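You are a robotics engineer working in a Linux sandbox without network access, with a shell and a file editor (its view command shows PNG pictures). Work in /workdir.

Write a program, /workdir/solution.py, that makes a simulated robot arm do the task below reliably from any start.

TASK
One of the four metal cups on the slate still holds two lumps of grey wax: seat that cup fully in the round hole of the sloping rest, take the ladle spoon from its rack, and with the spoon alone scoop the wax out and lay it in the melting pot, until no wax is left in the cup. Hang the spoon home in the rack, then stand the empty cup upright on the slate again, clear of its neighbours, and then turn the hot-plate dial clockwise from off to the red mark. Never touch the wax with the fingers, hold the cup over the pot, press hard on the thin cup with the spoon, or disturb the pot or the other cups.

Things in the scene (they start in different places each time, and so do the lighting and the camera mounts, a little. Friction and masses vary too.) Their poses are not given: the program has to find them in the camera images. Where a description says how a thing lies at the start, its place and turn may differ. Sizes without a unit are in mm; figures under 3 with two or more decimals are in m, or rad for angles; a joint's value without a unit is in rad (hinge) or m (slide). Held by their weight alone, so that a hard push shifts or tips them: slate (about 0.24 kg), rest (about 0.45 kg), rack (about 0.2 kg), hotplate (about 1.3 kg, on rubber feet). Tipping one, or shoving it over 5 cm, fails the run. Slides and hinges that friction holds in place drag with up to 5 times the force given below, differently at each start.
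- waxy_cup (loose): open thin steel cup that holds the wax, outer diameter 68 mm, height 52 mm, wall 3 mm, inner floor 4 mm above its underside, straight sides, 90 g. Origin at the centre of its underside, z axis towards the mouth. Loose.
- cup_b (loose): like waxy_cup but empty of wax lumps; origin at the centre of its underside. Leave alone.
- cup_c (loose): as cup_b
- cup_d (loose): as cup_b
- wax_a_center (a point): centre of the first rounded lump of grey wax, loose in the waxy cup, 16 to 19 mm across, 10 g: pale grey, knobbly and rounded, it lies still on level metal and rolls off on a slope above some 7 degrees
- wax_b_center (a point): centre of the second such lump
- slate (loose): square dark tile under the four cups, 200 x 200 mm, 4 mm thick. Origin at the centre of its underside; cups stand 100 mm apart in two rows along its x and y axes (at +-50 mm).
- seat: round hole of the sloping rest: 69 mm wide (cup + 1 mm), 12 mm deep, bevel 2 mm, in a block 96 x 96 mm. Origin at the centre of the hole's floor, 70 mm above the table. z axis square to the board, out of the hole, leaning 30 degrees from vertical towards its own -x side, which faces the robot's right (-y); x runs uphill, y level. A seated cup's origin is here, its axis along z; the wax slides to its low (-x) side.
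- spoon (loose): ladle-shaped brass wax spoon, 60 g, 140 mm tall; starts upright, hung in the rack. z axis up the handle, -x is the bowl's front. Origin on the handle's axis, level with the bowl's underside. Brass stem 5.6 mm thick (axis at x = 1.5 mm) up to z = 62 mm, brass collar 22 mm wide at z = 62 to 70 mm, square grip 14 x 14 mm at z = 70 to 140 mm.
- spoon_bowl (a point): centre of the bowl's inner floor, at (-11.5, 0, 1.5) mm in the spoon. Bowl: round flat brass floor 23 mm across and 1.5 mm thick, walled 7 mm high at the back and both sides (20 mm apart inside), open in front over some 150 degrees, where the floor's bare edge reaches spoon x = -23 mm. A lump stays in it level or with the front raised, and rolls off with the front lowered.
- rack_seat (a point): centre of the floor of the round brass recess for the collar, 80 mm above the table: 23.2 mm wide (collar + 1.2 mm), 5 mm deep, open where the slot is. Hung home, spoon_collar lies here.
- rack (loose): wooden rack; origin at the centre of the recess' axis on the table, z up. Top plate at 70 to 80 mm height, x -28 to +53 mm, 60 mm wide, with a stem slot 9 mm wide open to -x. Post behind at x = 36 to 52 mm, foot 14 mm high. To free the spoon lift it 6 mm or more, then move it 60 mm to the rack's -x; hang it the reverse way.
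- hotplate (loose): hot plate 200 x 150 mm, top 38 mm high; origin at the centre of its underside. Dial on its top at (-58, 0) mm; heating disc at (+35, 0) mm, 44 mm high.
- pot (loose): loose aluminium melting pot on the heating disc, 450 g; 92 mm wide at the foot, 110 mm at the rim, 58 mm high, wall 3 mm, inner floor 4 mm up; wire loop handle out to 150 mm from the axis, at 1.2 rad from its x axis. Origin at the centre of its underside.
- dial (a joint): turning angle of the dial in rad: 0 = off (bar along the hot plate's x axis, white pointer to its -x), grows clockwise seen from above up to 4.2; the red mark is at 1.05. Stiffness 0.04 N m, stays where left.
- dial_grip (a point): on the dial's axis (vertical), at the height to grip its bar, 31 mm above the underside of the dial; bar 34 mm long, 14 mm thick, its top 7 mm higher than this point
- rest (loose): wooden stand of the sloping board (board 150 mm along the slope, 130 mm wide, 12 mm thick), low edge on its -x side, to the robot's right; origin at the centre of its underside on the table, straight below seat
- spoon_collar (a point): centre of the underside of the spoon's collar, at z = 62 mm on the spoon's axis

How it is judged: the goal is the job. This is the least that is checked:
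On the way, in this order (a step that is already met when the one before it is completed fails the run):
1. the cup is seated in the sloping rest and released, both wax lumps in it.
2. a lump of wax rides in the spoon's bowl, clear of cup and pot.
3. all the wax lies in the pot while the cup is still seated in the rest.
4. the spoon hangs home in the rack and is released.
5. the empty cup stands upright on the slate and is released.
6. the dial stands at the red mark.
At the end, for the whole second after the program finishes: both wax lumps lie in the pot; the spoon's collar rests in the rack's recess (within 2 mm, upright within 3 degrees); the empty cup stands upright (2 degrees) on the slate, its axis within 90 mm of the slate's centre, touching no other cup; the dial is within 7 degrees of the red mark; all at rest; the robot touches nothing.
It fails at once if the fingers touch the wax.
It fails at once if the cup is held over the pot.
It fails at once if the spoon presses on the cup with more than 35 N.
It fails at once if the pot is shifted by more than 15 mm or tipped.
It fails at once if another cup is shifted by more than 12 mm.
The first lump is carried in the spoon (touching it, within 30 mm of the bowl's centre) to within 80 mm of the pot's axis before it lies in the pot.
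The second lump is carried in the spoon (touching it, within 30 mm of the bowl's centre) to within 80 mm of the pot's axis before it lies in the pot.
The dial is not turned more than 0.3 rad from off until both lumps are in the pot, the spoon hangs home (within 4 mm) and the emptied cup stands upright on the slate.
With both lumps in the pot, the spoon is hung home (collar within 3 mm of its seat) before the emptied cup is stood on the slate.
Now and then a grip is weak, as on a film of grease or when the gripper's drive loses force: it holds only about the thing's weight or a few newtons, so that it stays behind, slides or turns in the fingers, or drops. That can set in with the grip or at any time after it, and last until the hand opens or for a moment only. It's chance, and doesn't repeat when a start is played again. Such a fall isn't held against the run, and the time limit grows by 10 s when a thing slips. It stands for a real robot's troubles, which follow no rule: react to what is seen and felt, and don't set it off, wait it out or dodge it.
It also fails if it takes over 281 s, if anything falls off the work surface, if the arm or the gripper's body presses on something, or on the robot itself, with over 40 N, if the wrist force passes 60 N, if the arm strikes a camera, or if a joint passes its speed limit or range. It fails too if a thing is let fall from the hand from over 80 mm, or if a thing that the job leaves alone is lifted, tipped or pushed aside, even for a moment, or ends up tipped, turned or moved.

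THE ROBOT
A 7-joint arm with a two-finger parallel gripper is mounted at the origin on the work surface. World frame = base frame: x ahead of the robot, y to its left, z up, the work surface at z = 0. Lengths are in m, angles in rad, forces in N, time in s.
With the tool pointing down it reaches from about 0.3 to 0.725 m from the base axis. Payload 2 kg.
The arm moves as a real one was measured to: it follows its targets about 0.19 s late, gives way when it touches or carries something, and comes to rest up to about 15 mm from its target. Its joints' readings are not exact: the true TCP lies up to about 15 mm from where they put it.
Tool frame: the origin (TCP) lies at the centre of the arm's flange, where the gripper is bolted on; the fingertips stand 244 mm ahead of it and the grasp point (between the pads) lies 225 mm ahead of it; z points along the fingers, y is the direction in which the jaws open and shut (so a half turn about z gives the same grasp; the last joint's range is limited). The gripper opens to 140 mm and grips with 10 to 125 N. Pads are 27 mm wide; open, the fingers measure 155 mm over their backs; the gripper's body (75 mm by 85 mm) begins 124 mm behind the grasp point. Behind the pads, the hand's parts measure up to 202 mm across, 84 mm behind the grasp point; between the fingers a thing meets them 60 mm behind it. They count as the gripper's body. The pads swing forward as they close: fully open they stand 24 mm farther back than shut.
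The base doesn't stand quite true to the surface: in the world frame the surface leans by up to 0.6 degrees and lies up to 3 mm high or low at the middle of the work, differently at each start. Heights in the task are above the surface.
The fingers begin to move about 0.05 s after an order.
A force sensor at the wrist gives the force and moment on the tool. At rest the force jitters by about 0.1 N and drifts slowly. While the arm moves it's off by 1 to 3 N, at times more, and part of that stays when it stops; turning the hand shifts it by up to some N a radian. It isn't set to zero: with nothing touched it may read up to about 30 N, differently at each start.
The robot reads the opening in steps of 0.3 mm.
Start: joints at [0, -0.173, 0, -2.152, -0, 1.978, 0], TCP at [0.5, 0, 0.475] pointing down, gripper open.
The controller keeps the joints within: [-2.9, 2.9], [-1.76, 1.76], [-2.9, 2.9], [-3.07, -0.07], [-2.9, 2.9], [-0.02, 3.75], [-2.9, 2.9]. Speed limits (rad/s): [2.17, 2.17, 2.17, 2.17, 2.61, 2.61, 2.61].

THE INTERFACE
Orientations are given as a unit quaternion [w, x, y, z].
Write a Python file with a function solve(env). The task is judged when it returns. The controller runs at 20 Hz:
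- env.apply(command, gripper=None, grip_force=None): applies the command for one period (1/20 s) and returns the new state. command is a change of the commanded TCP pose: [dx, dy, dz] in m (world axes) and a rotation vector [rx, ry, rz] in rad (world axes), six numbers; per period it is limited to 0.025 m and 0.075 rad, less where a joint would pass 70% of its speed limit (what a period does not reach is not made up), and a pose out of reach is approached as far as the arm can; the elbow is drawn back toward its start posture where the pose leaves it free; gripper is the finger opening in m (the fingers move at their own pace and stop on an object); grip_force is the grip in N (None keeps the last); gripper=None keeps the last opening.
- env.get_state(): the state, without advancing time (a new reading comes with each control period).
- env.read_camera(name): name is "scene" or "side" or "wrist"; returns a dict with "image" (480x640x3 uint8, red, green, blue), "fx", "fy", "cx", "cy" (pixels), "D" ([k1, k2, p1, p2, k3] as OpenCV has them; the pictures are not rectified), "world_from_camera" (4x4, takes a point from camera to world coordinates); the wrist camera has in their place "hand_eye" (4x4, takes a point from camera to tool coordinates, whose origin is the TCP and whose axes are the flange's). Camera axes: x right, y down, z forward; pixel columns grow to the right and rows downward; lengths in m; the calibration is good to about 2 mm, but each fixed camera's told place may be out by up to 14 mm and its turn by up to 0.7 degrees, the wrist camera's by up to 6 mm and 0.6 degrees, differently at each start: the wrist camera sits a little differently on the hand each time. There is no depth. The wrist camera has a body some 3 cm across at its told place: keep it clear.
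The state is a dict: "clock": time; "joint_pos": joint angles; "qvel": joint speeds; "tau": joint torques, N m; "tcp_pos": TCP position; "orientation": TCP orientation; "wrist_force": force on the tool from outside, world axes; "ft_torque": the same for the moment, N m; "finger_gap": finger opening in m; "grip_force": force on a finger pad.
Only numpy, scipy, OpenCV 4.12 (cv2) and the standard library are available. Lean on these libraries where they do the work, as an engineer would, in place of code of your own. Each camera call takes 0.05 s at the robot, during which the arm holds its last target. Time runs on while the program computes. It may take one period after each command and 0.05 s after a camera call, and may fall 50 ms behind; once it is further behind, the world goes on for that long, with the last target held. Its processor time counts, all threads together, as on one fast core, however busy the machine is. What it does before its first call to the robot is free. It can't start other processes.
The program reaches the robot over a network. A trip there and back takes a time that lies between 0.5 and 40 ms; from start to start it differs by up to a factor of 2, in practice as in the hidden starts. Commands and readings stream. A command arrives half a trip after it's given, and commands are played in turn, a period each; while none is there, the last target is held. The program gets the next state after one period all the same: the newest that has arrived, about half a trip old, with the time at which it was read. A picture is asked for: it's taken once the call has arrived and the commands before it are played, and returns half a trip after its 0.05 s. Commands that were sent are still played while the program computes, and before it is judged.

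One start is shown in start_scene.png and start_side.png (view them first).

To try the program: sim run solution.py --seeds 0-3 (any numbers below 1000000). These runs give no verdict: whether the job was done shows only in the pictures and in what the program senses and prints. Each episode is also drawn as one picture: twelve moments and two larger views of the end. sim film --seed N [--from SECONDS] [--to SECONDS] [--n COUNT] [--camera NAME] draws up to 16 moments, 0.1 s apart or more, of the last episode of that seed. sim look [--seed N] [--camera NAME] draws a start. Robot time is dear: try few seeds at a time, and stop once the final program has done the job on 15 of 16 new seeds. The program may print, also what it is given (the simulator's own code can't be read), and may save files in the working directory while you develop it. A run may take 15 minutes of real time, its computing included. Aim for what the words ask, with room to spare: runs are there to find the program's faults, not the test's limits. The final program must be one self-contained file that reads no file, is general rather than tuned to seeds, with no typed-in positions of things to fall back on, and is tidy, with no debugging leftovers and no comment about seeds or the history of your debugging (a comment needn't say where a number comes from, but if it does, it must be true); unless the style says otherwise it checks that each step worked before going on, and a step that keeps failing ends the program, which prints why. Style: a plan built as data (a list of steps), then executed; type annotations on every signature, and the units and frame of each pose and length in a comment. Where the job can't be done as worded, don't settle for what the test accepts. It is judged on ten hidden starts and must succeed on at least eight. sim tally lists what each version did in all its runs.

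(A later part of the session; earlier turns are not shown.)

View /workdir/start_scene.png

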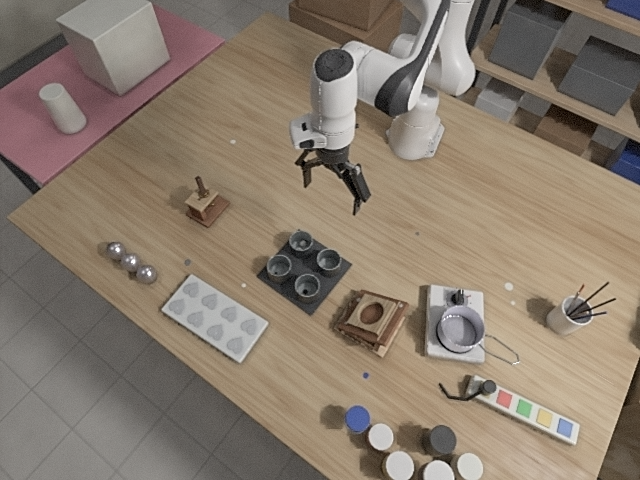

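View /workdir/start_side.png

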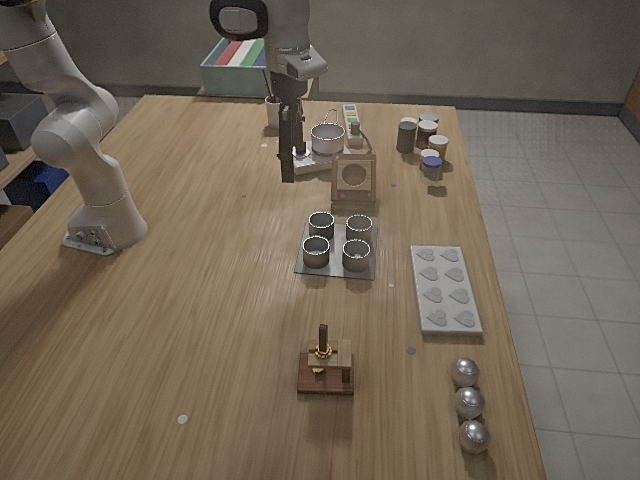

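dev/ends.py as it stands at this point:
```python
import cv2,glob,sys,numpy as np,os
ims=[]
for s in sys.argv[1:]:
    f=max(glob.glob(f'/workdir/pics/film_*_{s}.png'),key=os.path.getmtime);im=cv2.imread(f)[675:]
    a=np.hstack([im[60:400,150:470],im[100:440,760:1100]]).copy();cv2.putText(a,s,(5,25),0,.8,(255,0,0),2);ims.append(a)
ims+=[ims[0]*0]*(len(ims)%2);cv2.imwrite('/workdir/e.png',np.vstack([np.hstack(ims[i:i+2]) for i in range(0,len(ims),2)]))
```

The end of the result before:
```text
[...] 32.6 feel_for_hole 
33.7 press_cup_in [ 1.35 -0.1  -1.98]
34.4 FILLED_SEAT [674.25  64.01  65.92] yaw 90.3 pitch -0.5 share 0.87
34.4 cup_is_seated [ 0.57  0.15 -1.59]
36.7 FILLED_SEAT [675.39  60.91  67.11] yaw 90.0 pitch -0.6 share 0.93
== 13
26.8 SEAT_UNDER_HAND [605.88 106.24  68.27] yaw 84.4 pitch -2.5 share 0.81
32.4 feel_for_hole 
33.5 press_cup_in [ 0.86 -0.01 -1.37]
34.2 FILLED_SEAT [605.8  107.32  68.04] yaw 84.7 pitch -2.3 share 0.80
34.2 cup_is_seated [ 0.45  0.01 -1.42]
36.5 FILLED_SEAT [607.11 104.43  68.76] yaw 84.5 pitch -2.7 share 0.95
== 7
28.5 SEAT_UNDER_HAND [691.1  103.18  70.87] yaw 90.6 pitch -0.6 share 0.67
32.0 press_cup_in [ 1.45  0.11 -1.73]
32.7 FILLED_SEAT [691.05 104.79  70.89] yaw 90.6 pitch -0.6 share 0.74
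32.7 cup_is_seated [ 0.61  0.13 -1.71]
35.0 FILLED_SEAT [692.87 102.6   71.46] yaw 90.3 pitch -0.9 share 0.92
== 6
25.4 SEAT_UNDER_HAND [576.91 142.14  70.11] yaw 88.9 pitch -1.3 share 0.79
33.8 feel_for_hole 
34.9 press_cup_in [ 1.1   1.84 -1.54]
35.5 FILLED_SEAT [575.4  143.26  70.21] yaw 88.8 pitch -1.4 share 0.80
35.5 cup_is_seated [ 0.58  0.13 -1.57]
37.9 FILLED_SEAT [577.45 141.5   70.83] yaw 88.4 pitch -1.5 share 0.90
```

```bash
cd /workdir && cat src/*.py > solution.py && md5sum solution.py && sim run solution.py --seeds 200-203 && sim run solution.py --seeds 204-207; python3 dev/ends.py 200 201 202 203 204 205 206 207
```

View /workdir/e.png

```text
5b5d56eed0fae5c26f9ed68e7d504574  solution.py
seed 200: ran (175.09 s, 2.27 s of it while the program computed)
  peaks (forces smoothed over 0.04 s; joint_speed as a share of its limit): {'wrist_N': 4.32, 'joint_speed': 0.46}
  printed:
    20.9 s: seat the cup in the rest: the grip has lost its force
    27.0 s: seat the cup in the rest: the grip has lost its force
    Done after 174 s.
seed 201: ran (178.12 s, 2.58 s of it while the program computed)
  peaks (forces smoothed over 0.04 s; joint_speed as a share of its limit): {'wrist_N': 4.02, 'joint_speed': 0.49}
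  printed:
    19.8 s: seat the cup in the rest: the grip has lost its force
    51.1 s: take the spoon: the grip has lost its force
    Done after 177 s.
seed 202: ran (161.6 s, 2.21 s of it while the program computed)
  peaks (forces smoothed over 0.04 s; joint_speed as a share of its limit): {'wrist_N': 4.01, 'joint_speed': 0.45}
  printed:
    Done after 160 s.
seed 203: ran (159.29 s, 2.26 s of it while the program computed)
  peaks (forces smoothed over 0.04 s; joint_speed as a share of its limit): {'wrist_N': 3.63, 'joint_speed': 0.46}
  printed:
    Done after 158 s.
seed 200 drawn, picture: /workdir/pics/film_78_200.png
seed 201 drawn, picture: /workdir/pics/film_78_201.png
seed 202 drawn, picture: /workdir/pics/film_78_202.png
seed 203 drawn, picture: /workdir/pics/film_78_203.png
4 run
seed 204: ran (172.92 s, 2.42 s of it while the program computed)
  peaks (forces smoothed over 0.04 s; joint_speed as a share of its limit): {'wrist_N': 4.66, 'joint_speed': 0.44}
  printed:
    46.1 s: take the spoon: the grip has lost its force
    Done after 172 s.
seed 205: ran (170.26 s, 2.38 s of it while the program computed)
  peaks (forces smoothed over 0.04 s; joint_speed as a share of its limit): {'wrist_N': 4.27, 'joint_speed': 0.47}
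  printed:
    Done after 169 s.
seed 206: ran (171.17 s, 2.46 s of it while the program computed)
  peaks (forces smoothed over 0.04 s; joint_speed as a share of its limit): {'wrist_N': 6.9, 'joint_speed': 0.45}
  printed:
    42.1 s: take the spoon: the grip has lost its force
    143.6 s: stand the cup on the slate: the grip has lost its force
    Done after 170 s.
seed 207: ran (168.2 s, 2.2 s of it while the program computed)
  peaks (forces smoothed over 0.04 s; joint_speed as a share of its limit): {'wrist_N': 3.88, 'joint_speed': 0.45}
  printed:
    21.8 s: seat the cup in the rest: the grip has lost its force
    Done after 167 s.
seed 204 drawn, picture: /workdir/pics/film_82_204.png
seed 205 drawn, picture: /workdir/pics/film_82_205.png
seed 206 drawn, picture: /workdir/pics/film_82_206.png
seed 207 drawn, picture: /workdir/pics/film_82_207.png
4 run
```

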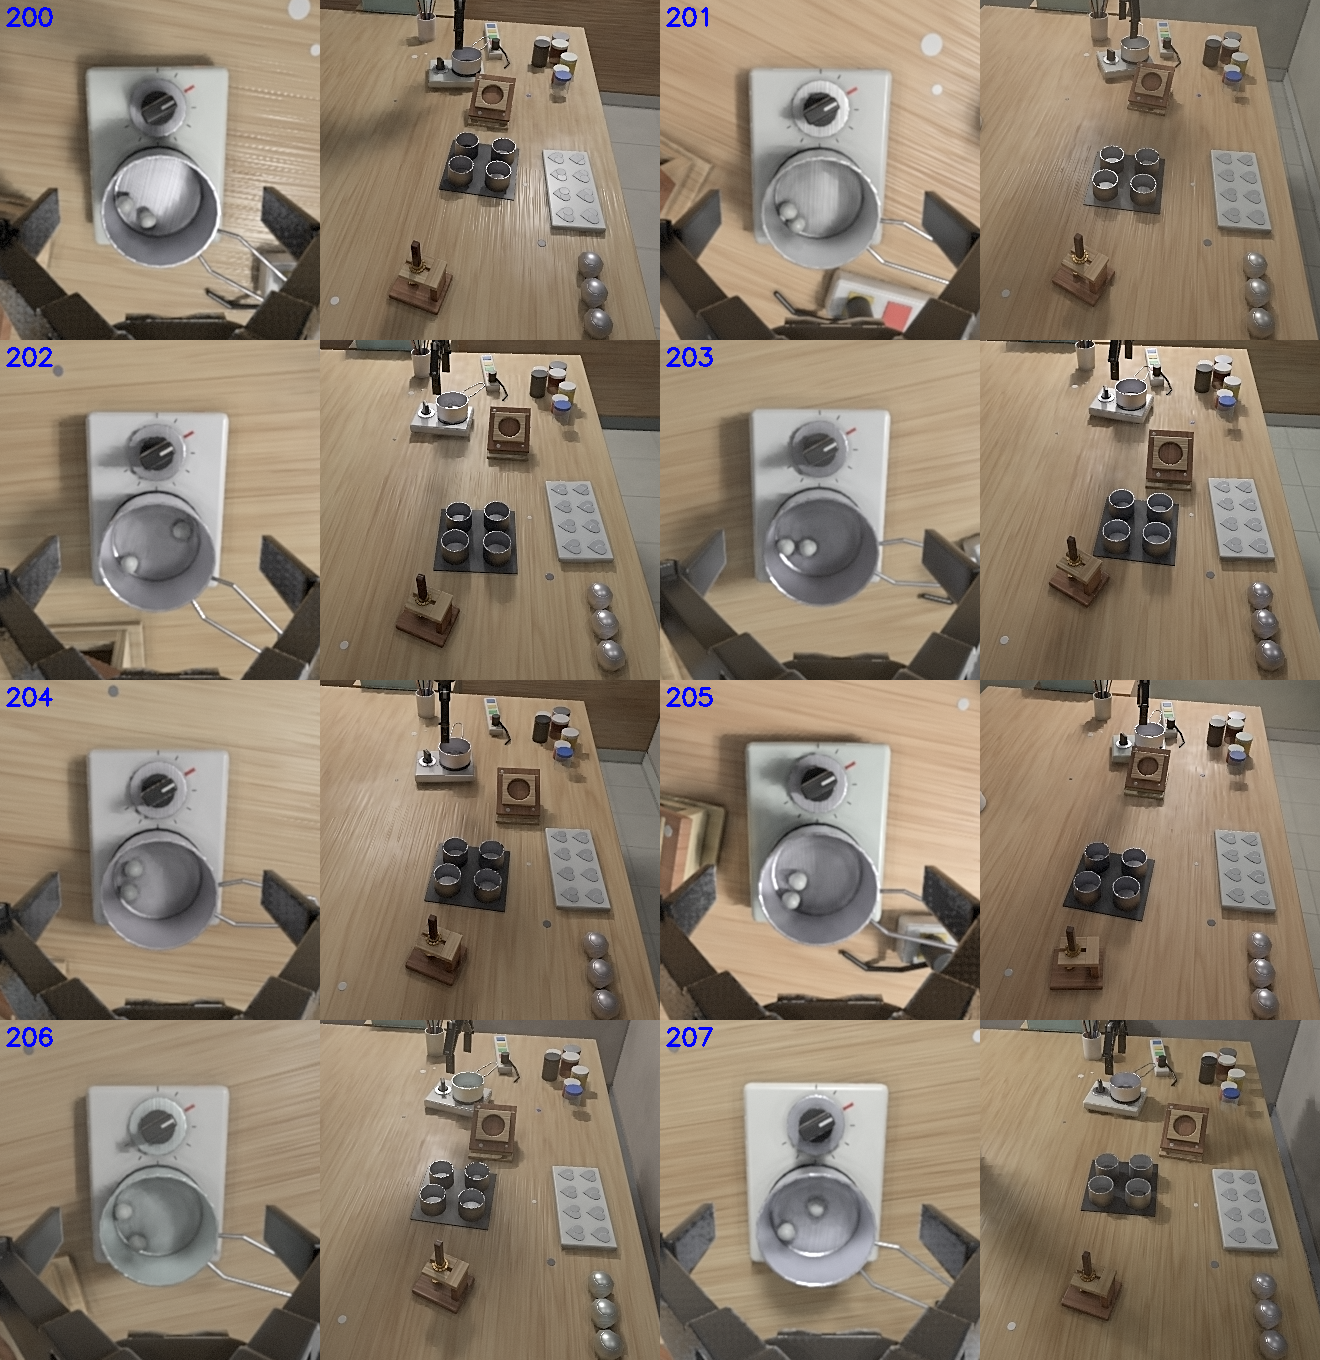

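```bash
cd /workdir && sim run solution.py --seeds 208-211 && sim run solution.py --seeds 212-215; python3 dev/ends.py 208 209 210 211 212 213 214 215
```

View /workdir/e.png

```text
seed 208: ran (162.09 s, 2.23 s of it while the program computed)
  peaks (forces smoothed over 0.04 s; joint_speed as a share of its limit): {'wrist_N': 4.48, 'joint_speed': 0.46}
  printed:
    Done after 161 s.
seed 209: ran (160.59 s, 2.22 s of it while the program computed)
  peaks (forces smoothed over 0.04 s; joint_speed as a share of its limit): {'wrist_N': 5.35, 'joint_speed': 0.45}
  printed:
    Done after 159 s.
seed 210: ran (161.8 s, 2.21 s of it while the program computed)
  peaks (forces smoothed over 0.04 s; joint_speed as a share of its limit): {'wrist_N': 4.25, 'joint_speed': 0.48}
  printed:
    Done after 160 s.
seed 211: ran (171.02 s, 2.25 s of it while the program computed)
  peaks (forces smoothed over 0.04 s; joint_speed as a share of its limit): {'wrist_N': 4.08, 'joint_speed': 0.46}
  printed:
    20.6 s: seat the cup in the rest: the grip has lost its force
    26.6 s: seat the cup in the rest: the grip has lost its force
    Done after 170 s.
seed 208 drawn, picture: /workdir/pics/film_86_208.png
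seed 209 drawn, picture: /workdir/pics/film_86_209.png
seed 210 drawn, picture: /workdir/pics/film_86_210.png
seed 211 drawn, picture: /workdir/pics/film_86_211.png
4 run
seed 212: ran (100.11 s, 2.2 s of it while the program computed)
  peaks (forces smoothed over 0.04 s; joint_speed as a share of its limit): {'wrist_N': 4.18, 'joint_speed': 0.46}
  printed:
    92.8 s: move the second lump to the pot: the spoon came up empty
    95.9 s: move the second lump to the pot: no wax is to be seen in the cup
    96.8 s: move the second lump to the pot: no wax is to be seen in the cup
    97.8 s: move the second lump to the pot: no wax is to be seen in the cup
    98.7 s: move the second lump to the pot: no wax is to be seen in the cup
    Stopping: could not move the second lump to the pot in 5 tries.
seed 213: ran (157.89 s, 2.08 s of it while the program computed)
  peaks (forces smoothed over 0.04 s; joint_speed as a share of its limit): {'wrist_N': 5.53, 'joint_speed': 0.46}
  printed:
    Done after 156 s.
seed 214: ran (172.36 s, 2.16 s of it while the program computed)
  peaks (forces smoothed over 0.04 s; joint_speed as a share of its limit): {'wrist_N': 4.76, 'joint_speed': 0.46}
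  printed:
    24.1 s: seat the cup in the rest: the grip has lost its force
    Done after 171 s.
seed 215: ran (157.16 s, 2.17 s of it while the program computed)
  peaks (forces smoothed over 0.04 s; joint_speed as a share of its limit): {'wrist_N': 3.97, 'joint_speed': 0.48}
  printed:
    Done after 156 s.
seed 212 drawn, picture: /workdir/pics/film_90_212.png
seed 213 drawn, picture: /workdir/pics/film_90_213.png
seed 214 drawn, picture: /workdir/pics/film_90_214.png
seed 215 drawn, picture: /workdir/pics/film_90_215.png
4 run
```

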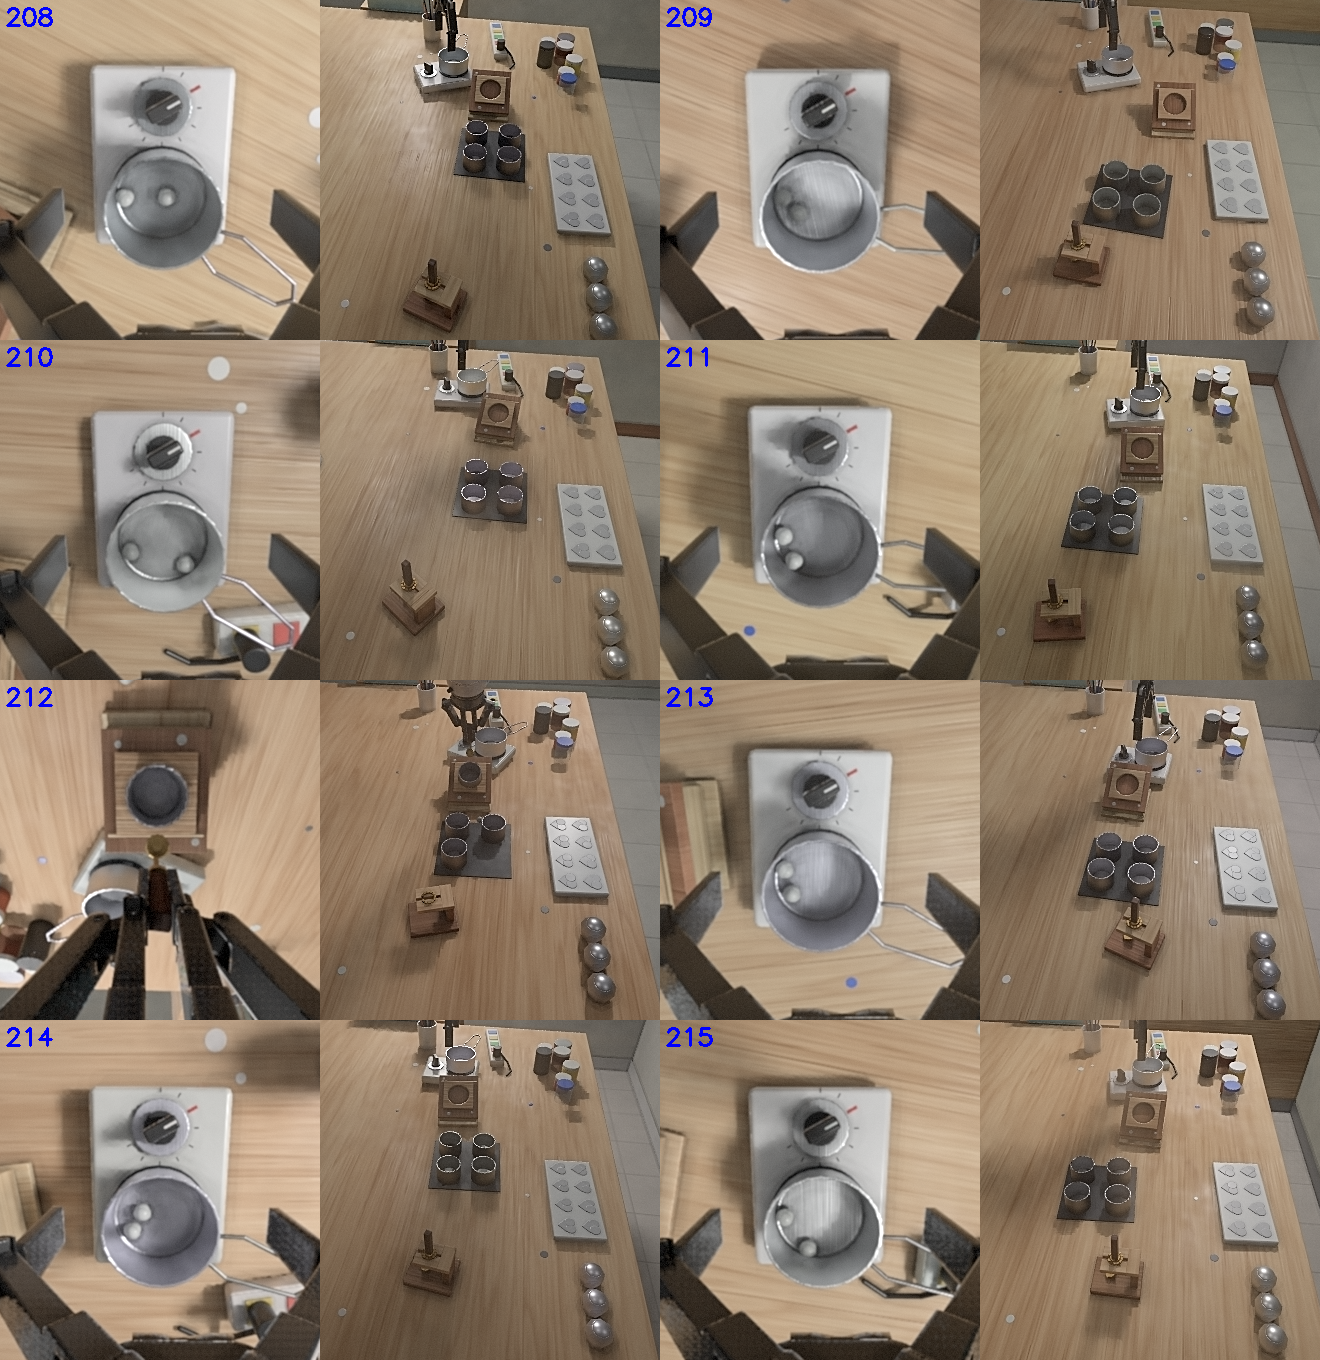

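```bash
cd /workdir && sim film --seed 212 --from 87 --to 96 --n 16 --camera wrist; sim tally
```

```text
picture: /workdir/pics/part_2_212.png
versions 1-6: 44 runs
version 7, dev/run.py: 2 runs, on seeds 6-7; peak wrist force 7 N, highest fall 15 mm, largest shift of a thing to be left alone 0 mm
version 8, dev/run.py: 2 runs, on seeds 6,8; peak wrist force 7 N, highest fall 51 mm, largest shift of a thing to be left alone 0 mm
version 9, dev/run.py: 1 runs, on seeds 8; peak wrist force 21 N, highest fall 4 mm, largest shift of a thing to be left alone 0 mm
version 10, dev/run.py: 4 runs, on seeds 8-11; peak wrist force 10 N, highest fall 12 mm, largest shift of a thing to be left alone 0 mm
version 11, dev/run.py: 4 runs, on seeds 9,11-13; peak wrist force 7 N, highest fall 20 mm, largest shift of a thing to be left alone 0 mm
version 12, dev/run.py: 2 runs, on seeds 14-15; peak wrist force 4 N, highest fall 81 mm, largest shift of a thing to be left alone 0 mm
version 13, dev/run.py: 2 runs, on seeds 14-15; peak wrist force 3 N, highest fall 7 mm, largest shift of a thing to be left alone 0 mm
version 14, solution.py: 4 runs, on seeds 100-103; peak wrist force 7 N, highest fall 22 mm, largest shift of a thing to be left alone 0 mm
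version 15, dev/run.py: 1 runs, on seeds 102; peak wrist force 7 N, highest fall 0 mm, largest shift of a thing to be left alone 0 mm
version 16, dev/run.py: 4 runs, on seeds 6-7,13,102; peak wrist force 7 N, highest fall 1 mm, largest shift of a thing to be left alone 0 mm
version 17, dev/run.py: 4 runs, on seeds 6-7,13,102; peak wrist force 6 N, highest fall 1 mm, largest shift of a thing to be left alone 0 mm
version 18, solution.py as it stands: 16 runs, on seeds 200-215; peak wrist force 7 N, highest fall 88 mm, largest shift of a thing to be left alone 0 mm
```

View /workdir/pics/part_2_212.png

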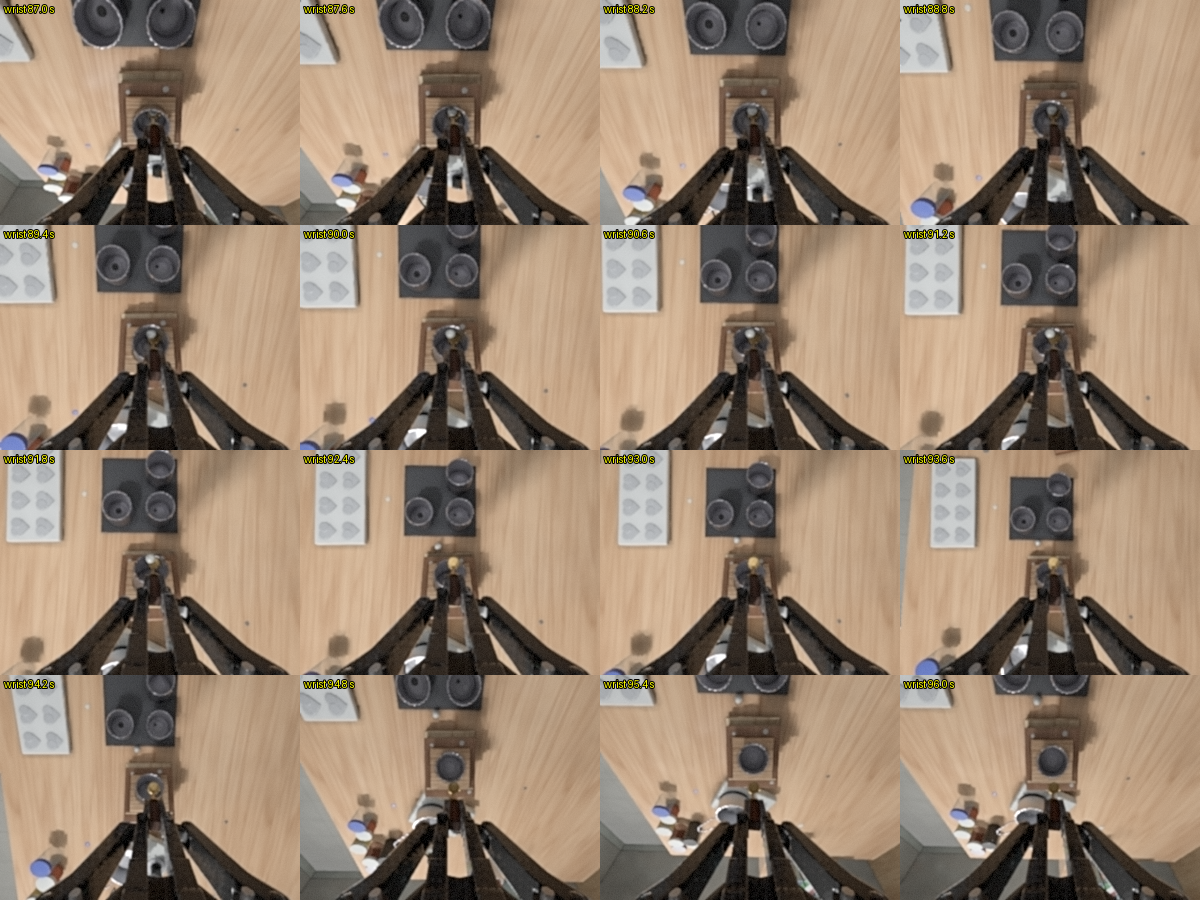

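```bash
cd /workdir && md5sum solution.py && wc -l solution.py && grep -nEi 'seed|debug|open\(|pickle|todo' solution.py; grep -nE '^(import|from) |print\(' solution.py
```

```text
5b5d56eed0fae5c26f9ed68e7d504574  solution.py
1228 solution.py
8:from __future__ import annotations
10:import itertools
11:from dataclasses import dataclass, replace
12:from functools import partial
13:from typing import Any, Callable, Iterable, Sequence
15:import cv2
16:import numpy as np
17:from scipy.optimize import least_squares
18:from scipy.spatial.transform import Rotation
1218:            print(f"{job.arm.state['clock']:.1f} s: {step.name}: {failure}")
1226:            print(f"Stopping: could not {step.name} in {step.tries} tries.")
1228:    print(f"Done after {job.arm.state['clock']:.0f} s.")
```

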